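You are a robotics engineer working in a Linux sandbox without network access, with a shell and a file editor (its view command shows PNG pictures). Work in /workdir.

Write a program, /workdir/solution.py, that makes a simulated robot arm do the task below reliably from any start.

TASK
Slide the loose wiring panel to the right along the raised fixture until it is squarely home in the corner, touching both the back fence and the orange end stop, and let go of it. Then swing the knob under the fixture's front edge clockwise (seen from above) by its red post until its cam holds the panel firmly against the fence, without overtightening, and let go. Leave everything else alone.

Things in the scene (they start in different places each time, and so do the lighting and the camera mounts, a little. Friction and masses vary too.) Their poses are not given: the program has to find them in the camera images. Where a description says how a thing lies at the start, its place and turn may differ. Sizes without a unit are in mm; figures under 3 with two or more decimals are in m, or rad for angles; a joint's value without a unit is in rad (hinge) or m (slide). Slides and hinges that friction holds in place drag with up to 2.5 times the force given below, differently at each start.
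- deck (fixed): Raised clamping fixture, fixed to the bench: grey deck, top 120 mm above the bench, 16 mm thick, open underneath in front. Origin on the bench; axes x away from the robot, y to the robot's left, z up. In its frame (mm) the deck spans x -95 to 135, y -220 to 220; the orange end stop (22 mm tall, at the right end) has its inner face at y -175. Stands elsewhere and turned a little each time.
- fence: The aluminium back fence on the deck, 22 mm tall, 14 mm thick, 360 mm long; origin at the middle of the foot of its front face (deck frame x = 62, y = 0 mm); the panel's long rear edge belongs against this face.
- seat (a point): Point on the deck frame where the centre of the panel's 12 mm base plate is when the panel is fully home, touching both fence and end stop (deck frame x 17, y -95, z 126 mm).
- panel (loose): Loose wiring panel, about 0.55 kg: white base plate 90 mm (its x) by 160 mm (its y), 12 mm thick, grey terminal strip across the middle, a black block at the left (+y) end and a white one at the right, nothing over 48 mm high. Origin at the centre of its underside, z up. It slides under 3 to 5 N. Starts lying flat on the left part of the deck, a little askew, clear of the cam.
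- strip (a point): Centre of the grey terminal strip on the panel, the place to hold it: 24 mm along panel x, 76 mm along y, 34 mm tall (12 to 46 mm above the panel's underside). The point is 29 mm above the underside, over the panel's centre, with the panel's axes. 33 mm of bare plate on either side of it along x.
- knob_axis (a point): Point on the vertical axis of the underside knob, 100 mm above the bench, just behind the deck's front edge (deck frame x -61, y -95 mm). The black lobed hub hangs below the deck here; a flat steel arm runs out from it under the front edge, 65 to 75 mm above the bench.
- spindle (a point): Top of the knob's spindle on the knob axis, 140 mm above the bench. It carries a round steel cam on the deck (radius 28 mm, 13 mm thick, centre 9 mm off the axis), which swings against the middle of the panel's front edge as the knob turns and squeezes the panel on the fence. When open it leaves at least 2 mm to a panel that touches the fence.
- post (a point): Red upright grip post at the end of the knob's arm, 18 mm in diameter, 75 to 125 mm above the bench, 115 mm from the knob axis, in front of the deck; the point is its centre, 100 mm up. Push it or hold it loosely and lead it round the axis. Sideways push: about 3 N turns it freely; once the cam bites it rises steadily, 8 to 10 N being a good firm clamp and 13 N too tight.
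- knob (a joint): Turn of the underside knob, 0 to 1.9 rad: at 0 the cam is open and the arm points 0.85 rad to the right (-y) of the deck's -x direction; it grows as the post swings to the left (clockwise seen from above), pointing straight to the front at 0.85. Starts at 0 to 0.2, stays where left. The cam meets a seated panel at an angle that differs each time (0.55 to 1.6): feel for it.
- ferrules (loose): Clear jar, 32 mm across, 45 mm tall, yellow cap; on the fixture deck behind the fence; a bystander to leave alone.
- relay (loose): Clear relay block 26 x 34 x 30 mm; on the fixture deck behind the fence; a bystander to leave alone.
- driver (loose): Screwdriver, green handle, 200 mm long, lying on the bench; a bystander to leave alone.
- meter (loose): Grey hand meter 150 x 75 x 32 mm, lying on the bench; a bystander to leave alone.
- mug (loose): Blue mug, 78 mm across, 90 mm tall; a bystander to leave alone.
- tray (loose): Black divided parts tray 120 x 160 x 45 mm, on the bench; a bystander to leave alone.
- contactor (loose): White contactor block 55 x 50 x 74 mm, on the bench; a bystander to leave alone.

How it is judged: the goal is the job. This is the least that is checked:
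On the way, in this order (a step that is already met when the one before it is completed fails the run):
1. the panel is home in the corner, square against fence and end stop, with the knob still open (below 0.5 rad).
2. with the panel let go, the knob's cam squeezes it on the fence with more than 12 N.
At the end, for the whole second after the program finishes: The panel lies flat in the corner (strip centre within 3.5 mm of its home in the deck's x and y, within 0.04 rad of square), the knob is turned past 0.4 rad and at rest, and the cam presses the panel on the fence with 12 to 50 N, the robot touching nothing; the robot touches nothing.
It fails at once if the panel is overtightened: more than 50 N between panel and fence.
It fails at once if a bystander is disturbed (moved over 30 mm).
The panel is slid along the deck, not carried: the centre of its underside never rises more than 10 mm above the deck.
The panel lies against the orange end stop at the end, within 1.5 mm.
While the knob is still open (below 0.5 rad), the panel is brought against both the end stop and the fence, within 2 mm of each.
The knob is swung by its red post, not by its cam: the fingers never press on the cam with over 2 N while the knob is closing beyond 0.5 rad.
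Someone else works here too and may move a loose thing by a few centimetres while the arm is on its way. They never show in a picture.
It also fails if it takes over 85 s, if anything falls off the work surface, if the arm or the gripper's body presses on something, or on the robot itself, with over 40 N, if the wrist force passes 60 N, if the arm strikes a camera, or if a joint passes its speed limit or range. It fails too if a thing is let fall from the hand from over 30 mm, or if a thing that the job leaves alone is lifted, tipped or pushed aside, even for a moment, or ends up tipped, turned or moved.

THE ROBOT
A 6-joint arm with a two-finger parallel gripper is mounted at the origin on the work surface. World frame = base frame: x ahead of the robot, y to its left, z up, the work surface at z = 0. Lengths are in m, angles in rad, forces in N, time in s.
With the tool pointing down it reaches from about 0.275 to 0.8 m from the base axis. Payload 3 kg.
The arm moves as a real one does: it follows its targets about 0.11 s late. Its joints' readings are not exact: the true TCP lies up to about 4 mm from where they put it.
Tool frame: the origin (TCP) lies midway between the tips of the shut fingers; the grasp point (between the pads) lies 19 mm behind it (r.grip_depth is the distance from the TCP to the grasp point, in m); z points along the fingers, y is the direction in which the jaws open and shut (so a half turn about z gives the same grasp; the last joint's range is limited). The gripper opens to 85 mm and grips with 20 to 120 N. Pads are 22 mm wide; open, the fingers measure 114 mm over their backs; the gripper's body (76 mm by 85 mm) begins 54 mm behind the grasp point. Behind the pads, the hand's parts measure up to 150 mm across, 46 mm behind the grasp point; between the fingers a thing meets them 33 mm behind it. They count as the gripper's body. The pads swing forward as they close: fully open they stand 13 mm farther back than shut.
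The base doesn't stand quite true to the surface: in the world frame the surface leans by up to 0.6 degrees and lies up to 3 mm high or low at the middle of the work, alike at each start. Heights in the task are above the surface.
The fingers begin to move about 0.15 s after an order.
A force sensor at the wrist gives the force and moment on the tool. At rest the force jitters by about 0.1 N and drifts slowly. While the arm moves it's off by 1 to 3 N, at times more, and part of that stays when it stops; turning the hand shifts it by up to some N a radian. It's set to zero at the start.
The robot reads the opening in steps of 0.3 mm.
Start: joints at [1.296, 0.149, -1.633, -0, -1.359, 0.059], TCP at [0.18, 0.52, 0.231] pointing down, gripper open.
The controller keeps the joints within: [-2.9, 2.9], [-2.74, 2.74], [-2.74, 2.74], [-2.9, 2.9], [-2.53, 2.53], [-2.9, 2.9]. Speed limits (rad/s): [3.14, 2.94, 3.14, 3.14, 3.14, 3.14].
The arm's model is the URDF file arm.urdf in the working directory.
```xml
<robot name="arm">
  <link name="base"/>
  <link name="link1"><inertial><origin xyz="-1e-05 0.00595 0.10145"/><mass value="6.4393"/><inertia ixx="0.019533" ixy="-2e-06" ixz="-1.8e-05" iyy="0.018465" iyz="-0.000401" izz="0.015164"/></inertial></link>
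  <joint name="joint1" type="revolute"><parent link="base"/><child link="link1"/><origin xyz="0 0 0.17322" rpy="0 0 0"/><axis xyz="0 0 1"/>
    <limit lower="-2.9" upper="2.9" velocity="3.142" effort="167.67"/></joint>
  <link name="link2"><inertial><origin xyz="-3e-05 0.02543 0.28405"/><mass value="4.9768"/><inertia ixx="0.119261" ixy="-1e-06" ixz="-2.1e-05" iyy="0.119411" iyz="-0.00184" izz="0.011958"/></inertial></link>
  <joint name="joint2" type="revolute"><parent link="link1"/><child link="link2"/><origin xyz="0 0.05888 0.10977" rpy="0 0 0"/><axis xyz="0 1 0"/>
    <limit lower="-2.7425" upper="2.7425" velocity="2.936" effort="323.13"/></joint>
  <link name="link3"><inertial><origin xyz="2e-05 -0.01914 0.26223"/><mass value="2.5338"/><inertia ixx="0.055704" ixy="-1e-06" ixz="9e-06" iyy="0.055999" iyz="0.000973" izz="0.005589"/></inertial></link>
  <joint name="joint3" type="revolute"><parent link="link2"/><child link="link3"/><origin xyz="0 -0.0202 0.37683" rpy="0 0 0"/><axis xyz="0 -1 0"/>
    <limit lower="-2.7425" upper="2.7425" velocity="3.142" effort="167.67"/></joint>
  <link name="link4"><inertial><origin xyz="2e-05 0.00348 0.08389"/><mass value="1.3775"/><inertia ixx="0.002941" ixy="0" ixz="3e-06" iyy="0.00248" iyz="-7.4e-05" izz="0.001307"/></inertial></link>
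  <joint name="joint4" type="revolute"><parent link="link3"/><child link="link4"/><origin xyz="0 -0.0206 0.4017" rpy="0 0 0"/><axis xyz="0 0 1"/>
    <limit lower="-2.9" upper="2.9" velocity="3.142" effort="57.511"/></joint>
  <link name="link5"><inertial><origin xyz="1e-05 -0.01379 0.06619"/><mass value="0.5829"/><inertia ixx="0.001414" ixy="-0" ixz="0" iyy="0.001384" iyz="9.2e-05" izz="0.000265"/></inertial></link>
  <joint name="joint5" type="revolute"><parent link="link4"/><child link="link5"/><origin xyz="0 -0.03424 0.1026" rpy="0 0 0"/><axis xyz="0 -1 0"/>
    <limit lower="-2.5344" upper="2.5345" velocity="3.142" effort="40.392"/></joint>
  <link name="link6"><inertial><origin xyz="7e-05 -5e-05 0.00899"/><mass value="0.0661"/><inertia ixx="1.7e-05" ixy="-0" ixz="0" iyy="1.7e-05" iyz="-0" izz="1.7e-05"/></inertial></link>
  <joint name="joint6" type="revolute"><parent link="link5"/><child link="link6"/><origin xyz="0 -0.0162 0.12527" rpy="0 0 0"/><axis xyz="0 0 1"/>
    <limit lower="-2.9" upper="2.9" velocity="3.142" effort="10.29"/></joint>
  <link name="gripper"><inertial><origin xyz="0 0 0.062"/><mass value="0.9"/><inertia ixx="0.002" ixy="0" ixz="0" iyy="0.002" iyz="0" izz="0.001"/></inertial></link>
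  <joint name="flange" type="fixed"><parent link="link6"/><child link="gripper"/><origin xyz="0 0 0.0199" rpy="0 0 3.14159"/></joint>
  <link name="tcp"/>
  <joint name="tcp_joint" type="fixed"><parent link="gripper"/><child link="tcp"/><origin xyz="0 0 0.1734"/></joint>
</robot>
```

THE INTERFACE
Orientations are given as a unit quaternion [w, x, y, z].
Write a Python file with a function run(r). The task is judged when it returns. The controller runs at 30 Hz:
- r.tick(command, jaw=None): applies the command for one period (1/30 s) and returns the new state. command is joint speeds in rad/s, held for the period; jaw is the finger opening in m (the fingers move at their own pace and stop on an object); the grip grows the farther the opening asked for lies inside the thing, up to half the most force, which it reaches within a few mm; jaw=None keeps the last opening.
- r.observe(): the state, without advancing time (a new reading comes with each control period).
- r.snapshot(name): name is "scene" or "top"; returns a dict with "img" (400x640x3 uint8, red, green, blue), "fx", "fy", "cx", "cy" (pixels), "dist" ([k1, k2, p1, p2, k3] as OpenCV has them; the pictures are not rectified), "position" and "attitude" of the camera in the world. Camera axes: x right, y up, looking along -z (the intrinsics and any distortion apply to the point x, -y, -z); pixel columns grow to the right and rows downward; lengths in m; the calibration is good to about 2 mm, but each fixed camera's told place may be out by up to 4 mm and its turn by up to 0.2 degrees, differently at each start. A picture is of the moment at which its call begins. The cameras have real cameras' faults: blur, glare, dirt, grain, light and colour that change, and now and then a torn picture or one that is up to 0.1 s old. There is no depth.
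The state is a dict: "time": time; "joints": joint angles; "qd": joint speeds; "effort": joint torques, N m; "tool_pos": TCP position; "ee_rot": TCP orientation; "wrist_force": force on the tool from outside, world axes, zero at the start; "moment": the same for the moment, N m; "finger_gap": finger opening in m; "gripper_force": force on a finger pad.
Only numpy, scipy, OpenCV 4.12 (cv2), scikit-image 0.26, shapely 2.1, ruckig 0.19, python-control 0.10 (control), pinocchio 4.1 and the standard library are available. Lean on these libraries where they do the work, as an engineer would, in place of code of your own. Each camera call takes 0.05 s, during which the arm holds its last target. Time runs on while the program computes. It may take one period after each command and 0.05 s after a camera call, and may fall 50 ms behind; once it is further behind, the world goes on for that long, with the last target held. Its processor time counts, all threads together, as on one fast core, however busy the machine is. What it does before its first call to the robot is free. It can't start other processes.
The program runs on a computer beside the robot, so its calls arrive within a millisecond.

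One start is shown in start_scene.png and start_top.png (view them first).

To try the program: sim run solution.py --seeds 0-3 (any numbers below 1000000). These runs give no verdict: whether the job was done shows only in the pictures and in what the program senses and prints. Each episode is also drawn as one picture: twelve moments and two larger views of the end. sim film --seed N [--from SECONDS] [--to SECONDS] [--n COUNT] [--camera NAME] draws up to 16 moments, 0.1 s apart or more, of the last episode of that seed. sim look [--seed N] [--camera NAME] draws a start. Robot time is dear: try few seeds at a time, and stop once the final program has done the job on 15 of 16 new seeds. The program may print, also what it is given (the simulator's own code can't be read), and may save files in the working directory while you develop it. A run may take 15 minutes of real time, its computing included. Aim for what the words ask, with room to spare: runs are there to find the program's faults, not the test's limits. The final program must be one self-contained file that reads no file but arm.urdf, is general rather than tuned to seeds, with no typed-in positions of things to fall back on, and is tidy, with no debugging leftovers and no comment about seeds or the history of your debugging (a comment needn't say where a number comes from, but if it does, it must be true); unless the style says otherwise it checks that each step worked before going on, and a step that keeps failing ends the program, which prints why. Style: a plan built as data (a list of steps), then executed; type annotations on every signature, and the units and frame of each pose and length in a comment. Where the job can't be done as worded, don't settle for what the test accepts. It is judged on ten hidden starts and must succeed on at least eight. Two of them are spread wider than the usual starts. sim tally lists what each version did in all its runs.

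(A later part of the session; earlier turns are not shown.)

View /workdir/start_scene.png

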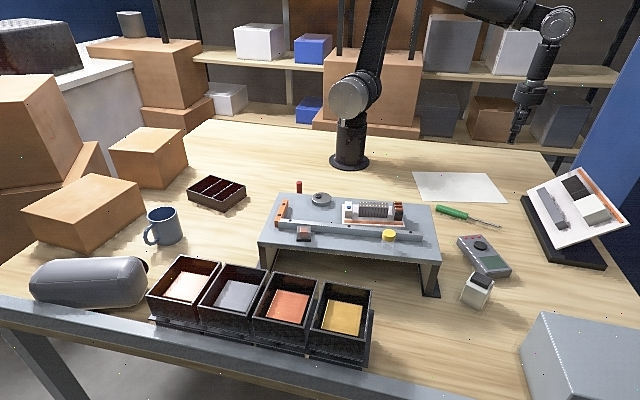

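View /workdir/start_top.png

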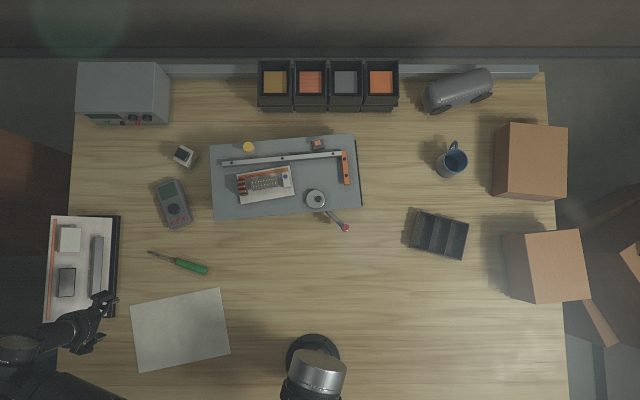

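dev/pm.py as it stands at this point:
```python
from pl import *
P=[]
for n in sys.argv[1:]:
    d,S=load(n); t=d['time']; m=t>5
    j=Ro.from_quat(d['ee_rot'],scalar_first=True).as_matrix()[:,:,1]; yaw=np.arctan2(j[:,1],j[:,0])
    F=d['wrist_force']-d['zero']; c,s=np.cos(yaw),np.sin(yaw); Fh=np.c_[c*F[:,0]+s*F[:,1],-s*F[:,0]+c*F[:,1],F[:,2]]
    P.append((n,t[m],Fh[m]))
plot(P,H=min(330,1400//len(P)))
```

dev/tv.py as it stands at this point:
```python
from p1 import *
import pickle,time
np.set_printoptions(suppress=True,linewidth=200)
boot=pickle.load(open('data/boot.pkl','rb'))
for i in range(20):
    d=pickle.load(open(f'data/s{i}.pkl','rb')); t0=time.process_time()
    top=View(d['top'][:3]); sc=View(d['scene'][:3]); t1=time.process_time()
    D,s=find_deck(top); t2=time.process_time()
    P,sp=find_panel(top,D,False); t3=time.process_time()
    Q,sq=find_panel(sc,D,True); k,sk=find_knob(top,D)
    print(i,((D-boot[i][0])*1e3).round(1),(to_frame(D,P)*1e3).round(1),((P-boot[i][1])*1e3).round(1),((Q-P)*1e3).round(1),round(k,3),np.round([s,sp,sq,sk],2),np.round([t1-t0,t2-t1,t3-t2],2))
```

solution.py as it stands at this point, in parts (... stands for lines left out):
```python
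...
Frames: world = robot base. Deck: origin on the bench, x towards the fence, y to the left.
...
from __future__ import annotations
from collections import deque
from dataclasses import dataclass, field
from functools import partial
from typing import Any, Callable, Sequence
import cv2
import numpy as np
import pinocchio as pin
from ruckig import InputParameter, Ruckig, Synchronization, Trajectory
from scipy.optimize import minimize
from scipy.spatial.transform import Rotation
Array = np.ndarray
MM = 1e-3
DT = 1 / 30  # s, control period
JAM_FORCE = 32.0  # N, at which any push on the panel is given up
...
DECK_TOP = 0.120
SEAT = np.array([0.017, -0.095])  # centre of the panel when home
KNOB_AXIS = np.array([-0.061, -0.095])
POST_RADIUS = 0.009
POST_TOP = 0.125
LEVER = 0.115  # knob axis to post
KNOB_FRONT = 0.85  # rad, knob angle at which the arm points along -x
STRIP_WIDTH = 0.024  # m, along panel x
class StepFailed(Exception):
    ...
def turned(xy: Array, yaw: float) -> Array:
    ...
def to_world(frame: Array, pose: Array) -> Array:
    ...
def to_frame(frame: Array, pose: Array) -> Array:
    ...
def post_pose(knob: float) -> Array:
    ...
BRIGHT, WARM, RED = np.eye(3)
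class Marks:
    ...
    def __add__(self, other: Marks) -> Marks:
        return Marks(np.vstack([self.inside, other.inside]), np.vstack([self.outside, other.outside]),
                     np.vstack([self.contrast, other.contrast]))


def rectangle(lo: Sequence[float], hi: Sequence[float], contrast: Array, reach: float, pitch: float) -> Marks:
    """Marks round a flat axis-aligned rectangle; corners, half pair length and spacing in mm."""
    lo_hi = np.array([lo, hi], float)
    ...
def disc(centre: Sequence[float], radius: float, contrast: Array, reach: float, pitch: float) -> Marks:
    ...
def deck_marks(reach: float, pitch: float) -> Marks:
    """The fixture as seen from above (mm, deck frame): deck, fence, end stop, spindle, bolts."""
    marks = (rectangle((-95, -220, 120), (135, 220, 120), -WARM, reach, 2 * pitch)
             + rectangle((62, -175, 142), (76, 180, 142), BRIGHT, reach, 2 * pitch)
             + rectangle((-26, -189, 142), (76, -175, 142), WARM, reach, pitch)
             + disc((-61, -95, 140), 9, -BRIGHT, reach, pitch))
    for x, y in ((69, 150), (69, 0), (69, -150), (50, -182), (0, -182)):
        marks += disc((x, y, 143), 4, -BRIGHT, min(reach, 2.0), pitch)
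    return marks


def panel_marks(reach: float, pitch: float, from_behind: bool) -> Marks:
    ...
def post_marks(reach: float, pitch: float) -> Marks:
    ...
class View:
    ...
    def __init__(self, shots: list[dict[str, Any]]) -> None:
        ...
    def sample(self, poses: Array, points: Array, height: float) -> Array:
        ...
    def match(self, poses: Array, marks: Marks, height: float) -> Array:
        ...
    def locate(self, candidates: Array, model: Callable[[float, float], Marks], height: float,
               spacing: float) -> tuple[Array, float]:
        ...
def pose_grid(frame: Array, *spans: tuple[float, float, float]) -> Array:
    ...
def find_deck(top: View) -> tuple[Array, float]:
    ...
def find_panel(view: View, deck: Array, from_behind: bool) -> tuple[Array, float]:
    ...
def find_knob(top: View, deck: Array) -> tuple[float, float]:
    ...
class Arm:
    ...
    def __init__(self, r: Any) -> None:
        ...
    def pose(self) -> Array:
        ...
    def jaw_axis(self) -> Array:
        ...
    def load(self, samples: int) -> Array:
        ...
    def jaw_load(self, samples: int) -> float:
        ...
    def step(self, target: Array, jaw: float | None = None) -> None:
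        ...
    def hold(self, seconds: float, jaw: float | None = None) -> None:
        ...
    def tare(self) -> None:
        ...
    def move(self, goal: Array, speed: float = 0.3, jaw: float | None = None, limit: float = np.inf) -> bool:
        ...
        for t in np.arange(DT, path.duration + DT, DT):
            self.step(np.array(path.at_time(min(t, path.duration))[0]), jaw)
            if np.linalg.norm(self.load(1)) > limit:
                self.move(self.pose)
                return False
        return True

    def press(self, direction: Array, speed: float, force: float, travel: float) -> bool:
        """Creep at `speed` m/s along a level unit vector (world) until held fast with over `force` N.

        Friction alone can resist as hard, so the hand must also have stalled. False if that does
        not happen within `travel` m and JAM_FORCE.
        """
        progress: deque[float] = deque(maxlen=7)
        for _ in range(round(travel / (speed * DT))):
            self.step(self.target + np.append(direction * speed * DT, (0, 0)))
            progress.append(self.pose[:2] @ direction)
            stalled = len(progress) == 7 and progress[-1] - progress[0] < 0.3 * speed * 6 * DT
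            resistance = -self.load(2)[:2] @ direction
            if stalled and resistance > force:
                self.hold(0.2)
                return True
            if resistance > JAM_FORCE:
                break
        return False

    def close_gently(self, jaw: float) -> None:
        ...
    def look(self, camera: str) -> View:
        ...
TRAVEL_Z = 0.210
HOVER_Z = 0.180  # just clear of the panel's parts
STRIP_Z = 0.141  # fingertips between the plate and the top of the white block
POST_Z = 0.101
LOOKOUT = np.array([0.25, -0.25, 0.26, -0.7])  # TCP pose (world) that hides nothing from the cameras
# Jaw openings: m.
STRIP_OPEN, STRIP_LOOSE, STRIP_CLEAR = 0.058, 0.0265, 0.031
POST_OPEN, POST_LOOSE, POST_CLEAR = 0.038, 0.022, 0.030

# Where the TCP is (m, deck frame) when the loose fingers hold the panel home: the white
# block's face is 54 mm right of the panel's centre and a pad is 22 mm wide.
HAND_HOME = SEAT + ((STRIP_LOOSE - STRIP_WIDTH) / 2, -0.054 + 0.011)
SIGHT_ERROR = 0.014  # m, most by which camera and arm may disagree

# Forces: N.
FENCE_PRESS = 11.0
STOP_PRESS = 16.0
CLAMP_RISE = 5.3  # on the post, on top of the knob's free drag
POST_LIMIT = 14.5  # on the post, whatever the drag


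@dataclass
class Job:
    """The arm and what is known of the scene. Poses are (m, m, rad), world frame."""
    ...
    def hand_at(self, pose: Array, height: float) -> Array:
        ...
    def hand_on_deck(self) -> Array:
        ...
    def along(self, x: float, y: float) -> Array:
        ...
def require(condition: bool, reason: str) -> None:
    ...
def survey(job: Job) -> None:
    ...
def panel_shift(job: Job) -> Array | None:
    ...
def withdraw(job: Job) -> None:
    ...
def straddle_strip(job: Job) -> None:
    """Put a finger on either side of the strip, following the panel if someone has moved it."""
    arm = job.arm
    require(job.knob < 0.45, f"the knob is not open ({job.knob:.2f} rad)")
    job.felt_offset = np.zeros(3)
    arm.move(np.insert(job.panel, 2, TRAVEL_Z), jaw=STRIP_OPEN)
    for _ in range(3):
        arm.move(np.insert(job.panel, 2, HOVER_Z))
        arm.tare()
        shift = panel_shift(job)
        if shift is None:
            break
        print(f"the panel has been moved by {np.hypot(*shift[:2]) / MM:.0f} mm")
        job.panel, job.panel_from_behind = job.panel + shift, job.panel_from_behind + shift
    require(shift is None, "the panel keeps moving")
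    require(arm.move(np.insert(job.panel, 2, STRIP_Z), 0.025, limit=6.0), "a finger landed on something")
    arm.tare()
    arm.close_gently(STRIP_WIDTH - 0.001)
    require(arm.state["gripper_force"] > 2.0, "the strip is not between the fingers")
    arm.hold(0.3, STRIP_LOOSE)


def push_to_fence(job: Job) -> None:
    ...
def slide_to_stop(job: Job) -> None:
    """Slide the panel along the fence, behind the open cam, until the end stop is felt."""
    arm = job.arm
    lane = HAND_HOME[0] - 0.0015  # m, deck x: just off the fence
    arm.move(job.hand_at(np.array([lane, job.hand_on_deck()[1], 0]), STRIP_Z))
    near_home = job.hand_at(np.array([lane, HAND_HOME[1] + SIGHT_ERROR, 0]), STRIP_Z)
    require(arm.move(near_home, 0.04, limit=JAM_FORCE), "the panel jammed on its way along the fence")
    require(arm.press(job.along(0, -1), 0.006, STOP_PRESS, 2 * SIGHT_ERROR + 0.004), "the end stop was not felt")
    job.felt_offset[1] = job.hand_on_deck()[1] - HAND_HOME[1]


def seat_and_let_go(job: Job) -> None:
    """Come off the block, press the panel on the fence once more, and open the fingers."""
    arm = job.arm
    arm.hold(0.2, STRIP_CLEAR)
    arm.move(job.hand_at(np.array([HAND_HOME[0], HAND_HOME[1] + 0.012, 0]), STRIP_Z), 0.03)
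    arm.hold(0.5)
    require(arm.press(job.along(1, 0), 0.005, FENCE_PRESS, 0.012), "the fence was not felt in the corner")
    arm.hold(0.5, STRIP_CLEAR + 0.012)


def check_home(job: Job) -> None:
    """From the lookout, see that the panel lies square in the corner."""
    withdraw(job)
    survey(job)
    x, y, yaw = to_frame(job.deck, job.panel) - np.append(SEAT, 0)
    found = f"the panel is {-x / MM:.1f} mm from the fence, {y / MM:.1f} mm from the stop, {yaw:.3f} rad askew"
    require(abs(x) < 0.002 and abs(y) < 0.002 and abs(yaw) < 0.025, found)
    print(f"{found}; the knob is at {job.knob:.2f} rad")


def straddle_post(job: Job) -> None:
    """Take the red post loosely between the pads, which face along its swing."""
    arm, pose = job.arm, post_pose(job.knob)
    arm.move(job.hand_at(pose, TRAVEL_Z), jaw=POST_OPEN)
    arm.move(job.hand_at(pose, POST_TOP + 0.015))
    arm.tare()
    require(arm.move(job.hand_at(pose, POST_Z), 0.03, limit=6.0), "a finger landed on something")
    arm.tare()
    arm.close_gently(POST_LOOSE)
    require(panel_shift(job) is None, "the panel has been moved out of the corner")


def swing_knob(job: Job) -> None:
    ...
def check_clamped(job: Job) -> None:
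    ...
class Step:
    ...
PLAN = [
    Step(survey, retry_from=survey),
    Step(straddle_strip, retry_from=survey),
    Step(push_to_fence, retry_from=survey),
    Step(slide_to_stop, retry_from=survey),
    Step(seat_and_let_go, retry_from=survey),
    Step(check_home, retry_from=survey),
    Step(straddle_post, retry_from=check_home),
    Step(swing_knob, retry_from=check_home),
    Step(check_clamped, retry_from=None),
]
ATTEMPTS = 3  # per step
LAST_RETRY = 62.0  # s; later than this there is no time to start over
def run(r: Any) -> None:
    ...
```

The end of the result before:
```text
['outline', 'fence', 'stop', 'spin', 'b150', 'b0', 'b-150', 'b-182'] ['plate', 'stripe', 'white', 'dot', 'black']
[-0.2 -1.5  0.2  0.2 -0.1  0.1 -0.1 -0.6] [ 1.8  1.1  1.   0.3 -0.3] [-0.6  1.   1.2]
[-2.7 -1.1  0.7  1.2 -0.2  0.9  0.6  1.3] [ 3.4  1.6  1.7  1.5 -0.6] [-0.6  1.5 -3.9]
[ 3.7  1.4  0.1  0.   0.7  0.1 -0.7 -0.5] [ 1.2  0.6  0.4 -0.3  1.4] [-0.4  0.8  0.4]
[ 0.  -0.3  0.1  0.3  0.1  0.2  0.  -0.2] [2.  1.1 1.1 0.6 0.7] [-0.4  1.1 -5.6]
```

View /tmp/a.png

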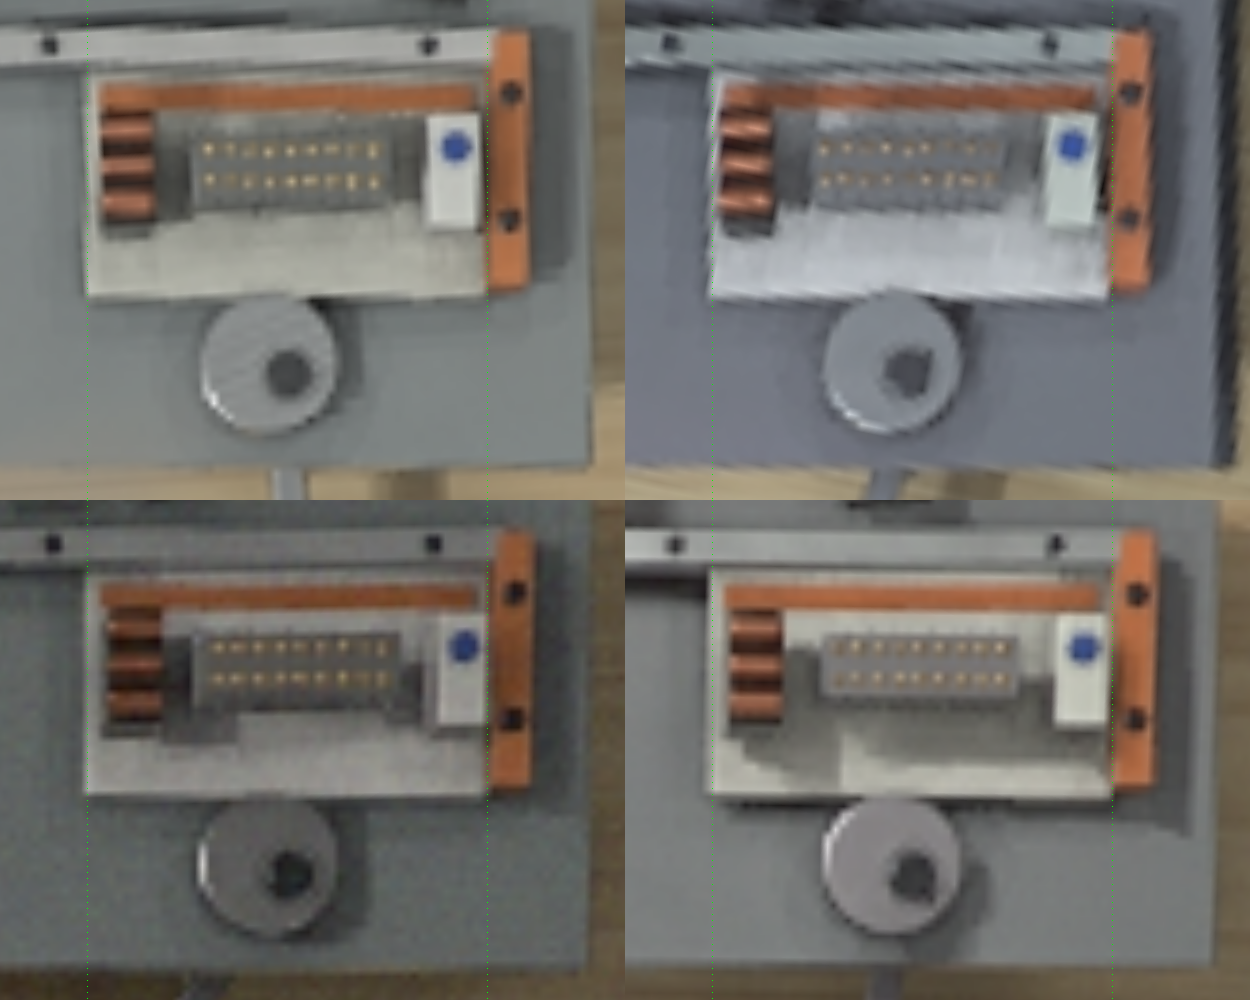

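```bash
cd /workdir; python - <<'E'
s=open('solution.py').read()
s=s.replace('''    def press(self''','''    def creep(self, velocity: Array) -> None:
        """One period at a level velocity (m/s, world), rising if need be so as not to bear down."""
        rise = np.clip(0.0006 * (self.load(3)[2] - 1.0), 0.0, 0.002)  # m/s
        self.step(self.target + np.append(velocity, (rise, 0)) * DT)

    def shove(self, direction: Array, speed: float, travel: float) -> bool:
        """Push `travel` m at `speed` m/s along a level unit vector (world); False on a jam."""
        for _ in range(round(travel / (speed * DT))):
            self.creep(direction * speed)
            if -self.load(2)[:2] @ direction > JAM_FORCE:
                return False
        return True

    def press(self''')
s=s.replace('self.step(self.target + np.append(direction * speed * DT, (0, 0)))','self.creep(direction * speed)')
s=s.replace('''    near_home = job.hand_at(np.array([lane, HAND_HOME[1] + SIGHT_ERROR, 0]), STRIP_Z)
    require(arm.move(near_home, 0.04, limit=JAM_FORCE), "the panel jammed on its way along the fence")
''','''    clear_run = job.hand_on_deck()[1] - HAND_HOME[1] - SIGHT_ERROR
    require(arm.shove(job.along(0, -1), 0.04, clear_run), "the panel jammed on its way along the fence")
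''')
s=s.replace("HAND_HOME[1] + 0.012, 0]), STRIP_Z), 0.03)","HAND_HOME[1] + 0.012, 0]), arm.target[2]), 0.03)")
open('solution.py','w').write(s)
E
cat > dev/touch.py <<'E'

def retouch(job):
    a=job.arm; a.hold(.4,STRIP_LOOSE+.003)
    a.move(job.hand_at(np.array([HAND_HOME[0]-.0003,HAND_HOME[1]+.012,0]),STRIP_Z))
    for k in range(3):
        a.move(job.hand_at(np.array([HAND_HOME[0]-.0003,HAND_HOME[1]+.006,0]),STRIP_Z)); a.hold(.5); H=[]
        while (f:=a.load(1)[:2]@job.along(0,1))<15:
            a.step(a.target+np.r_[job.along(0,-.003*DT),0,0]); H.append((f,job.hand_on_deck()[1]*1e3))
        H=np.array(H); print('   y at 1,3,6,10,14 N:',[round(H[np.argmax(H[:,0]>x),1],2) for x in(1,3,6,10,14)])
        a.move(job.hand_at(np.array([HAND_HOME[0]-.0003,HAND_HOME[1]+.012,0]),STRIP_Z),.03)
    a.hold(.4,.043)
PLAN=PLAN[:5]+[Step(retouch,None),PLAN[5]]
E
cat solution.py dev/touch.py dev/trace.py dev/log.py > dev/x.py; sim run dev/x.py --seeds 1-2 | tee /tmp/o.txt; python dev/pm.py $(grep LOG /tmp/o.txt | awk '{print $2}')
```

View /tmp/p.png

```text
seed 1: ran (43.81 s, 0.69 s of it while the program computed)
  peaks (forces smoothed over 0.04 s; joint_speed as a share of its limit): {'wrist_N': 32.04, 'joint_speed': 0.37}
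  printed:
      deck [0.553 0.152 0.184] panel [ -7.  76. -26.] knob 0.03
      [8.0 straddle_strip] [ -5.9  76.2 -26.8] [-0.  0. -0.] off [0. 0. 0.]
      [12.7 push_to_fence] [23.6 76.4  0.7] [-14.6   2.5   6.7] off [5.4 0.  0. ]
      [21.8 slide_to_stop] [  22.7 -142.3    2.9] [ 0.7 18.1 -0.1] off [ 5.4 -4.3  0. ]
      [24.8 seat_and_let_go] [  27.5 -130.4   -0.1] [ 0.2  0.1 -0.1] off [ 5.4 -4.3  0. ]
       y at 1,3,6,10,14 N: [np.float64(-130.06), np.float64(-130.21), np.float64(-142.04), np.float64(-142.13), np.float64(-142.14)]
       y at 1,3,6,10,14 N: [np.float64(-141.97), np.float64(-142.01), np.float64(-142.05), np.float64(-142.08), np.float64(-142.13)]
       y at 1,3,6,10,14 N: [np.float64(-141.97), np.float64(-142.0), np.float64(-142.03), np.float64(-142.08), np.float64(-142.15)]
      [38.9 retouch] [  24.1 -131.2   -1.5] [ 0.1 -0.1 -0.1] off [ 5.4 -4.3  0. ]
    the panel is 0.6 mm from the fence, 1.6 mm from the stop, -0.002 rad askew; the knob is at 0.03 rad
      [41.9 check_home] [-371.2 -339.  -883.5] [-0.2 -0.2  0.2] off [ 5.4 -4.3  0. ]
    done: the panel is home and clamped
    LOG data/log_21014834.pkl
seed 2: ran (42.86 s, 0.78 s of it while the program computed)
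  peaks (forces smoothed over 0.04 s; joint_speed as a share of its limit): {'wrist_N': 34.87, 'joint_speed': 0.3}
  printed:
      deck [ 0.587 -0.097  0.002] panel [ -1.  72. -66.] knob 0.2
      [8.8 straddle_strip] [ -2.5  71.9 -65.7] [ 1.9 -0.2  0.8] off [0. 0. 0.]
      [12.2 push_to_fence] [15.6 72.1  0.5] [-14.9   2.3   7. ] off [-2.7  0.   0. ]
      [20.1 slide_to_stop] [  14.1 -136.4    2.4] [-1.4 18.8  2.4] off [-2.7  1.6  0. ]
      [23.0 seat_and_let_go] [  19.4 -125.2   -0.3] [-0.1  0.1 -0.1] off [-2.7  1.6  0. ]
       y at 1,3,6,10,14 N: [np.float64(-123.39), np.float64(-123.39), np.float64(-136.28), np.float64(-136.3), np.float64(-136.32)]
       y at 1,3,6,10,14 N: [np.float64(-136.19), np.float64(-136.24), np.float64(-136.25), np.float64(-136.29), np.float64(-136.33)]
       y at 1,3,6,10,14 N: [np.float64(-136.18), np.float64(-136.22), np.float64(-136.27), np.float64(-136.3), np.float64(-136.33)]
      [37.9 retouch] [  15.5 -124.7    0.2] [ 0.1 -0.1 -0. ] off [-2.7  1.6  0. ]
    the panel is 0.6 mm from the fence, 0.8 mm from the stop, 0.002 rad askew; the knob is at 0.21 rad
      [40.9 check_home] [-336.8 -152.1 -702.8] [ 0.1  0.1 -0.1] off [-2.7  1.6  0. ]
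    done: the panel is home and clamped
    LOG data/log_21019112.pkl
seed 1 drawn, picture: /workdir/pics/film_31_1.png
seed 2 drawn, picture: /workdir/pics/film_31_2.png
2 run
```

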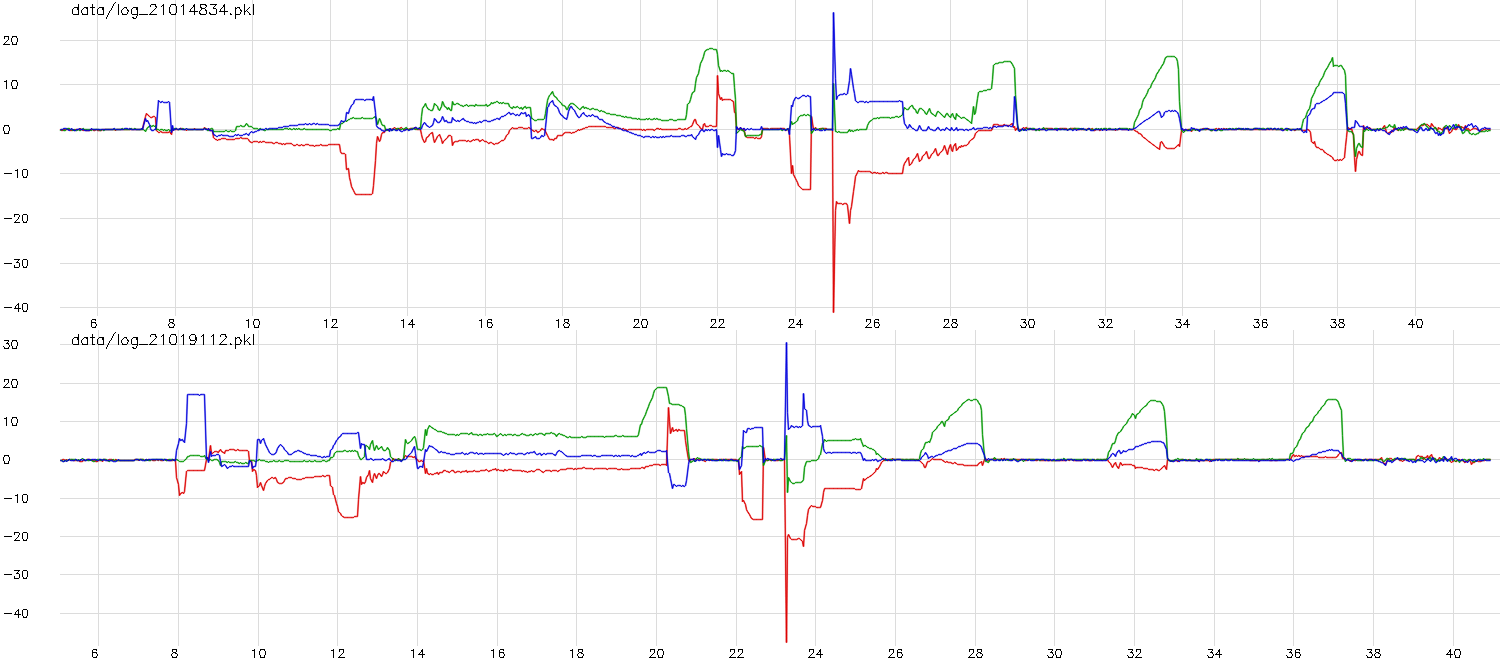

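```bash
cd /workdir; python - <<'E'
s=open('solution.py').read()
s=s.replace('''                     np.vstack([self.contrast, other.contrast]))
''','''                     np.vstack([self.contrast, other.contrast]))

    def only(self, keep: Array) -> Marks:
        """The marks picked by a boolean mask."""
        return Marks(self.inside[keep], self.outside[keep], self.contrast[keep])
''')
s=s.replace('''    marks = (rectangle((-95, -220, 120), (135, 220, 120), -WARM, reach, 2 * pitch)
             + rectangle''','''    outline = rectangle((-95, -220, 120), (135, 220, 120), -WARM, reach, 2 * pitch)
    long_sides = outline.inside[:, 1] == outline.outside[:, 1]  # the fixture's feet blur the two ends
    marks = (outline.only(long_sides)
             + rectangle''')
s=s.replace('''    found = f"the panel is {-x / MM:.1f} mm from the fence, {y / MM:.1f} mm from the stop, {yaw:.3f} rad askew"
    require(abs(x) < 0.002 and abs(y) < 0.002 and abs(yaw) < 0.025, found)''','''    found = f"the panel looks {-x / MM:.1f} mm off the fence, {y / MM:.1f} mm off the stop, {yaw:.3f} rad askew"
    require(abs(x) < HOME_TOLERANCE and abs(y) < HOME_TOLERANCE and abs(yaw) < 0.025, found)''')
s=s.replace('''may disagree
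''','''may disagree
HOME_TOLERANCE = 0.0025  # m, as seen; a panel that touches the stop looks about 1 mm off it
KNOB_OPEN = 0.45  # rad, below which the cam is clear of the panel
''')
s=s.replace('require(job.knob < 0.45,','require(job.knob < KNOB_OPEN,')
s=s.replace('''    arm, pose = job.arm, post_pose(job.knob)
''','''    arm, pose = job.arm, post_pose(job.knob)
    require(job.knob < KNOB_OPEN, "the cam may already bite, so the knob's free drag cannot be felt")
''')
s=s.replace('CLAMP_RISE = 5.3','CLAMP_RISE = 5.5')
open('solution.py','w').write(s)
E
cp solution.py dev/p1.py; python dev/tv.py | cut -c1-150;python dev/bias.py data/log_20860989.pkl data/log_20869246.pkl data/log_20862470.pkl data/log_20861721.pkl
cat solution.py dev/trace.py dev/log.py > dev/x.py; sim run dev/x.py --seeds 4-9 | tee /tmp/o.txt; python dev/pm.py $(grep LOG /tmp/o.txt | awk '{print $2}')
```

View /tmp/p.png

```text
0 [ 0.8 -4.3  3.8] [ -1.4  71.7 -66.1] [-0.2 -0.5  6.9] [ -1.4   3.3 -18.4] 0.205 [0.39 0.55 0.45 0.57] [0.2  0.85 0.27]
1 [-0.1  0.3 -1.3] [-10.1  76.9 -86.6] [-0.2 -0.7 -3.7] [  3.1   3.  -10.7] 0.065 [0.44 0.5  0.4  0.57] [0.16 0.71 0.34]
2 [-0.8  3.7  0.8] [ -6.8  75.3 -25.6] [-0.   0.2 -1.2] [ 12.8  -6.4 -22.2] 0.015 [0.44 0.44 0.32 0.59] [0.11 0.83 0.31]
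3 [-0.2  0.4  1. ] [ -6.  103.8  31.4] [ 0.   0.  -1.1] [ -9.1  -1.8 -13.1] 0.13 [0.42 0.28 0.43 0.59] [0.13 1.05 0.36]
4 [-0.2  1.4  1.8] [ -2.7  72.  -78.2] [0.2 0.6 2.8] [ 1.7  2.  -1.4] 0.105 [0.45 0.4  0.29 0.56] [0.11 0.67 0.27]
5 [-0.4  0.8  2.2] [  3.2  87.3 -40.8] [ 0.1 -0.9 -1.5] [ 4.2  1.8 -2.6] 0.2 [0.47 0.43 0.37 0.55] [0.13 0.8  0.27]
6 [-0.1  3.6 -2.8] [ -7.  102.6  77.3] [-0.   0.2  2.7] [  4.    2.5 -16.3] 0.08 [0.48 0.42 0.36 0.62] [0.13 0.75 0.17]
7 [-0.2  0.6  1. ] [ -11.3   73.1 -109.1] [-0.2 -0.6  3.7] [  3.3  -0.5 -10.1] 0.17 [0.44 0.48 0.46 0.58] [0.09 0.48 0.18]
8 [-0.1  0.6  1.2] [  0.9  73.  -28.7] [-0.1 -0.   1.1] [  9.7   2.5 -23. ] 0.095 [0.49 0.47 0.34 0.61] [0.07 0.42 0.15]
9 [-0.4  1.6  1.5] [ -1.1 104.9 103.2] [-0.1 -0.1  4.1] [ -2.4   1.1 -32.2] 0.03 [0.42 0.43 0.4  0.6 ] [0.08 0.42 0.16]
10 [-0.1  0.4  2.2] [-4.4 58.2 84.8] [ 0.1 -0.9 -0.9] [ 3.3  4.8 -9.4] 0.04 [0.45 0.44 0.47 0.57] [0.09 0.49 0.17]
11 [ 0.7  3.7 -0.4] [ -9.8 105.2 -88.2] [0.2 0.5 1.6] [  7.1  -0.8 -12.7] 0.14 [0.39 0.35 0.43 0.45] [0.12 0.89 0.35]
12 [ 1.9 12.9 -2.7] [ -6.3  62.9 -92.3] [-0.   1.2 -0.5] [  8.9  -0.6 -14.3] 0.005 [0.46 0.42 0.39 0.6 ] [0.16 0.79 0.31]
13 [ 0.4  2.5 -1.6] [ -10.7  107.  -116.2] [-0.1  0.3  2.6] [  0.3  -0.2 -19. ] 0.155 [0.41 0.42 0.46 0.59] [0.13 0.84 0.3 ]
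14 [ 0.6 -2.9  1.1] [-1.9 83.1 52.8] [-0.1 -0.1  1.3] [  5.5  -0.8 -32.1] 0.155 [0.39 0.47 0.34 0.55] [0.12 0.92 0.28]
15 [ 0.4  1.6 -0.6] [ -2.9  58.2 -33.4] [-0.   0.9  5.6] [  6.3  -2.3 -12.4] 0.06 [0.46 0.46 0.45 0.57] [0.15 0.8  0.26]
16 [0.2 0.8 1.9] [-2.6 51.1 84.6] [-0.4 -0.1  1.1] [  9.5   8.1 -14.5] 0.185 [0.44 0.47 0.28 0.54] [0.08 0.44 0.16]
17 [-0.5 -1.2  1.9] [-8.6 73.  28.1] [-0.2 -0.6  2.2] [ 10.6  -3.8 -21.9] 0.105 [0.43 0.52 0.37 0.57] [0.07 0.46 0.15]
18 [-0.   1.4  1.7] [ 2.7 83.3 16.8] [-0.2  0.1  0. ] [  6.9   2.4 -18.7] 0.175 [0.47 0.45 0.24 0.59] [0.07 0.45 0.17]
19 [ 0.6  3.7 -0.8] [-7.1 91.8 12. ] [-0.3  0.7  1.5] [-0.7 -1.6 -9.7] 0.095 [0.45 0.43 0.51 0.56] [0.15 0.78 0.22]
['outline', 'fence', 'stop', 'spin', 'b150', 'b0', 'b-150', 'b-182'] ['plate', 'stripe', 'white', 'dot', 'black']
[-0.5 -1.4  0.1  0.  -0.3 -0.2 -0.1 -0.7] [ 1.6  0.9  0.8  0.1 -0.3] [-0.6  0.8  3.7]
[-3.5 -1.9  0.1  0.5 -0.6  0.4  0.2  0.8] [ 2.9  1.   1.3  1.  -1.2] [-0.5  0.9  0. ]
[ 3.9  1.7  0.5  0.3  0.7  0.2 -0.5 -0.4] [ 1.3  0.3  0.6 -0.1  1.6] [-0.4  1.   0.4]
[-0.2 -0.4 -0.2  0.3  0.   0.4 -0.1 -0.3] [2.  0.9 1.  0.1 0.6] [-0.4  1.1 -6.6]
seed 4: ran (45.26 s, 1.02 s of it while the program computed)
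  peaks (forces smoothed over 0.04 s; joint_speed as a share of its limit): {'wrist_N': 19.34, 'joint_speed': 0.51}
  printed:
      deck [ 0.628  0.007 -0.169] panel [ -3.  72. -78.] knob 0.11
      [8.4 straddle_strip] [ -1.8  71.7 -79.1] [-0.1  0.1 -0.2] off [0. 0. 0.]
      [12.7 push_to_fence] [23.4 72.   1.5] [-15.4   0.6   6.2] off [5.2 0.  0. ]
      [20.4 slide_to_stop] [  21.9 -134.3    3.8] [ 0.3 18.3 -1.3] off [5.2 3.7 0. ]
      [23.5 seat_and_let_go] [  28.7 -122.2    0.2] [-0.1 -0.1  0.1] off [5.2 3.7 0. ]
    the panel looks 0.3 mm off the fence, 0.8 mm off the stop, -0.003 rad askew; the knob is at 0.11 rad
      [26.6 check_home] [-328.6 -316.8 -529.4] [-0.2  0.1 -0. ] off [5.2 3.7 0. ]
      [33.0 straddle_post] [-139.8 -169.7 -825.7] [ 0.5 -1.6  0.5] off [5.2 3.7 0. ]
    the post took 8.9 N at 1.03 rad; its free drag was 3.4 N
      [40.2 swing_knob] [ -169.6   -73.3 -1719. ] [-0.   0.3 -0.2] off [5.2 3.7 0. ]
    the panel looks 0.1 mm off the fence, 0.9 mm off the stop, -0.002 rad askew; the knob is at 1.01 rad
      [43.5 check_clamped] [-329.1 -316.9 -529.9] [-0.   0.2 -0.2] off [5.2 3.7 0. ]
    done: the panel is home and clamped
    LOG data/log_21211848.pkl
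seed 5: ran (48.01 s, 0.91 s of it while the program computed)
  peaks (forces smoothed over 0.04 s; joint_speed as a share of its limit): {'wrist_N': 19.3, 'joint_speed': 0.48}
  printed:
      deck [ 0.562  0.003 -0.087] panel [ -11.   73. -109.] knob 0.17
      [8.2 straddle_strip] [ -10.5   73.7 -108.5] [-0.1 -0.2 -0.2] off [0. 0. 0.]
      [13.5 push_to_fence] [21.5 73.4  1. ] [-15.2   1.8   6.5] off [3.2 0.  0. ]
      [21.6 slide_to_stop] [  20.3 -136.7    2.7] [-0.4 18.5  1.7] off [3.2 1.3 0. ]
      [24.7 seat_and_let_go] [  27.  -124.5    0.1] [-0.  -0.  -0.2] off [3.2 1.3 0. ]
    the panel looks 0.7 mm off the fence, 1.5 mm off the stop, 0.005 rad askew; the knob is at 0.17 rad
      [27.6 check_home] [-288.5 -279.  -613.6] [ 0.1 -0.1 -0. ] off [3.2 1.3 0. ]
      [33.8 straddle_post] [-146.7 -166.  -890.9] [ 0.3 -2.2  0.3] off [3.2 1.3 0. ]
    the post took 10.9 N at 1.37 rad; its free drag was 4.7 N
      [42.5 swing_knob] [ -159.4   -39.  -2058.5] [-0.  -0.2 -0.3] off [3.2 1.3 0. ]
    the panel looks 0.5 mm off the fence, 1.4 mm off the stop, 0.004 rad askew; the knob is at 1.34 rad
      [46.1 check_clamped] [-289.  -278.7 -614.7] [-0.1  0.2 -0.1] off [3.2 1.3 0. ]
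    done: the panel is home and clamped
    LOG data/log_21205258.pkl
seed 6: ran (47.16 s, 1.49 s of it while the program computed)
  peaks (forces smoothed over 0.04 s; joint_speed as a share of its limit): {'wrist_N': 21.71, 'joint_speed': 0.47}
  printed:
      deck [ 0.602 -0.035 -0.044] panel [  3.  87. -41.] knob 0.2
      [8.4 straddle_strip] [  4.3  87.5 -40.7] [-0.1  0.  -0.2] off [0. 0. 0.]
      [11.9 push_to_fence] [22.7 87.7  0.2] [-18.4   4.5   6.9] off [4.4 0.  0. ]
      [19.9 slide_to_stop] [  21.6 -135.3    3.2] [-0.6 18.9  1.7] off [4.4 2.7 0. ]
      [22.8 seat_and_let_go] [  26.5 -123.8    0.3] [-0.1  0.1 -0.2] off [4.4 2.7 0. ]
    the panel looks 0.8 mm off the fence, 1.3 mm off the stop, 0.002 rad askew; the knob is at 0.21 rad
      [25.9 check_home] [-341.9 -229.7 -655.8] [ 0.3 -0.1 -0.1] off [4.4 2.7 0. ]
      [32.3 straddle_post] [-148.3 -161.8 -925.8] [-0.  -0.  -0.1] off [4.4 2.7 0. ]
    the post took 9.1 N at 1.39 rad; its free drag was 3.2 N
      [41.4 swing_knob] [ -154.6   -35.4 -2078.5] [ 0.2 -0.4 -0.4] off [4.4 2.7 0. ]
    the panel looks 0.4 mm off the fence, 1.1 mm off the stop, -0.001 rad askew; the knob is at 1.36 rad
      [44.9 check_clamped] [-342.1 -230.5 -656.2] [ 0.2  0.  -0.3] off [4.4 2.7 0. ]
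    done: the panel is home and clamped
    LOG data/log_21207549.pkl
seed 7: ran (50.33 s, 1.03 s of it while the program computed)
  peaks (forces smoothed over 0.04 s; joint_speed as a share of its limit): {'wrist_N': 19.82, 'joint_speed': 0.51}
  printed:
      deck [ 0.584  0.08  -0.106] panel [ -7. 103.  77.] knob 0.08
      [8.1 straddle_strip] [ -6.  102.7  76.7] [ 0.  -0.  -0.2] off [0. 0. 0.]
      [12.9 push_to_fence] [ 22.3 103.3   1.4] [-16.5   3.7   6.1] off [4. 0. 0.]
      [21.4 slide_to_stop] [  21.4 -134.     2.4] [ 4.7 18.2  2.9] off [4. 4. 0.]
      [24.5 seat_and_let_go] [  26.9 -121.5    0.1] [-0.1 -0.2 -0.3] off [4. 4. 0.]
    the panel looks 0.7 mm off the fence, 0.8 mm off the stop, 0.002 rad askew; the knob is at 0.08 rad
      [27.4 check_home] [-296.9 -363.  -594.3] [ 0.2 -0.2 -0.2] off [4. 4. 0.]
      [33.7 straddle_post] [-139.2 -170.5 -799.9] [0. 0. 0.] off [4. 4. 0.]
    the post took 11.1 N at 1.67 rad; its free drag was 5.3 N
      [44.6 swing_knob] [ -138.8    -9.6 -2352.5] [-0.1 -0.3 -0. ] off [4. 4. 0.]
    the panel looks 0.5 mm off the fence, 0.9 mm off the stop, -0.003 rad askew; the knob is at 1.60 rad
      [48.5 check_clamped] [-297.2 -362.1 -594.1] [ 0.2  0.1 -0.2] off [4. 4. 0.]
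    done: the panel is home and clamped
    LOG data/log_21208944.pkl
seed 8: ran (43.31 s, 0.97 s of it while the program computed)
  peaks (forces smoothed over 0.04 s; joint_speed as a share of its limit): {'wrist_N': 20.0, 'joint_speed': 0.54}
  printed:
      deck [0.516 0.038 0.114] panel [  1.  73. -29.] knob 0.1
      [8.1 straddle_strip] [  1.8  72.9 -29.1] [-0.   0.2 -0.1] off [0. 0. 0.]
      [11.5 push_to_fence] [20.3 73.2  0.5] [-15.9   3.5   7.1] off [2. 0. 0.]
      [19.3 slide_to_stop] [  19.2 -135.5    2.6] [ 0.9 19.4  0.2] off [2.  2.5 0. ]
      [22.3 seat_and_let_go] [  25.  -123.7    0.4] [-0.1  0.1 -0.2] off [2.  2.5 0. ]
    the panel looks 1.3 mm off the fence, 0.7 mm off the stop, 0.003 rad askew; the knob is at 0.10 rad
      [25.2 check_home] [-297.1 -255.4 -813.9] [-0.   0.4 -0.2] off [2.  2.5 0. ]
      [31.2 straddle_post] [-142.9 -171.1 -821.1] [ 0.4 -0.4  0.1] off [2.  2.5 0. ]
    the post took 9.3 N at 1.00 rad; its free drag was 3.8 N
      [38.5 swing_knob] [ -174.1   -79.4 -1679.5] [ 0.1  0.4 -0.1] off [2.  2.5 0. ]
    the panel looks 0.8 mm off the fence, 0.4 mm off the stop, -0.003 rad askew; the knob is at 0.98 rad
      [41.4 check_clamped] [-297.9 -255.7 -815.1] [ 0.   0.1 -0.4] off [2.  2.5 0. ]
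    done: the panel is home and clamped
    LOG data/log_21303699.pkl
seed 9: ran (42.69 s, 0.99 s of it while the program computed)
  peaks (forces smoothed over 0.04 s; joint_speed as a share of its limit): {'wrist_N': 20.36, 'joint_speed': 0.59}
  printed:
      deck [0.533 0.083 0.112] panel [ -1. 105. 103.] knob 0.03
      [8.0 straddle_strip] [ -0.8 104.8 102.8] [-0.  -0.  -0.1] off [0. 0. 0.]
      [11.2 push_to_fence] [ 15.5 105.    0.5] [-14.7   3.7   6.8] off [-2.8  0.   0. ]
      [20.0 slide_to_stop] [  14.5 -137.4    3.3] [ 0.9 18.7  1.3] off [-2.8  0.6  0. ]
      [23.0 seat_and_let_go] [  20.1 -125.8    0.4] [-0.3  0.1 -0.2] off [-2.8  0.6  0. ]
    the panel looks 0.7 mm off the fence, 1.8 mm off the stop, 0.001 rad askew; the knob is at 0.04 rad
      [25.8 check_home] [-318.  -298.5 -812.4] [-0.1 -0.3 -0. ] off [-2.8  0.6  0. ]
      [32.0 straddle_post] [-142.9 -178.  -760.8] [ 0.3 -0.3  0.1] off [-2.8  0.6  0. ]
    the post took 10.0 N at 0.78 rad; its free drag was 4.3 N
      [38.1 swing_knob] [ -179.8  -105.7 -1463.6] [-0.  -0.1 -0.2] off [-2.8  0.6  0. ]
    the panel looks 0.7 mm off the fence, 1.8 mm off the stop, -0.002 rad askew; the knob is at 0.77 rad
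      [40.9 check_clamped] [-319.  -298.5 -814.1] [ 0.   0.1 -0.3] off [-2.8  0.6  0. ]
    done: the panel is home and clamped
    LOG data/log_21303060.pkl
seed 4 drawn, picture: /workdir/pics/film_37_4.png
seed 5 drawn, picture: /workdir/pics/film_37_5.png
seed 6 drawn, picture: /workdir/pics/film_37_6.png
seed 7 drawn, picture: /workdir/pics/film_37_7.png
seed 8 drawn, picture: /workdir/pics/film_37_8.png
seed 9 drawn, picture: /workdir/pics/film_37_9.png
6 run
```

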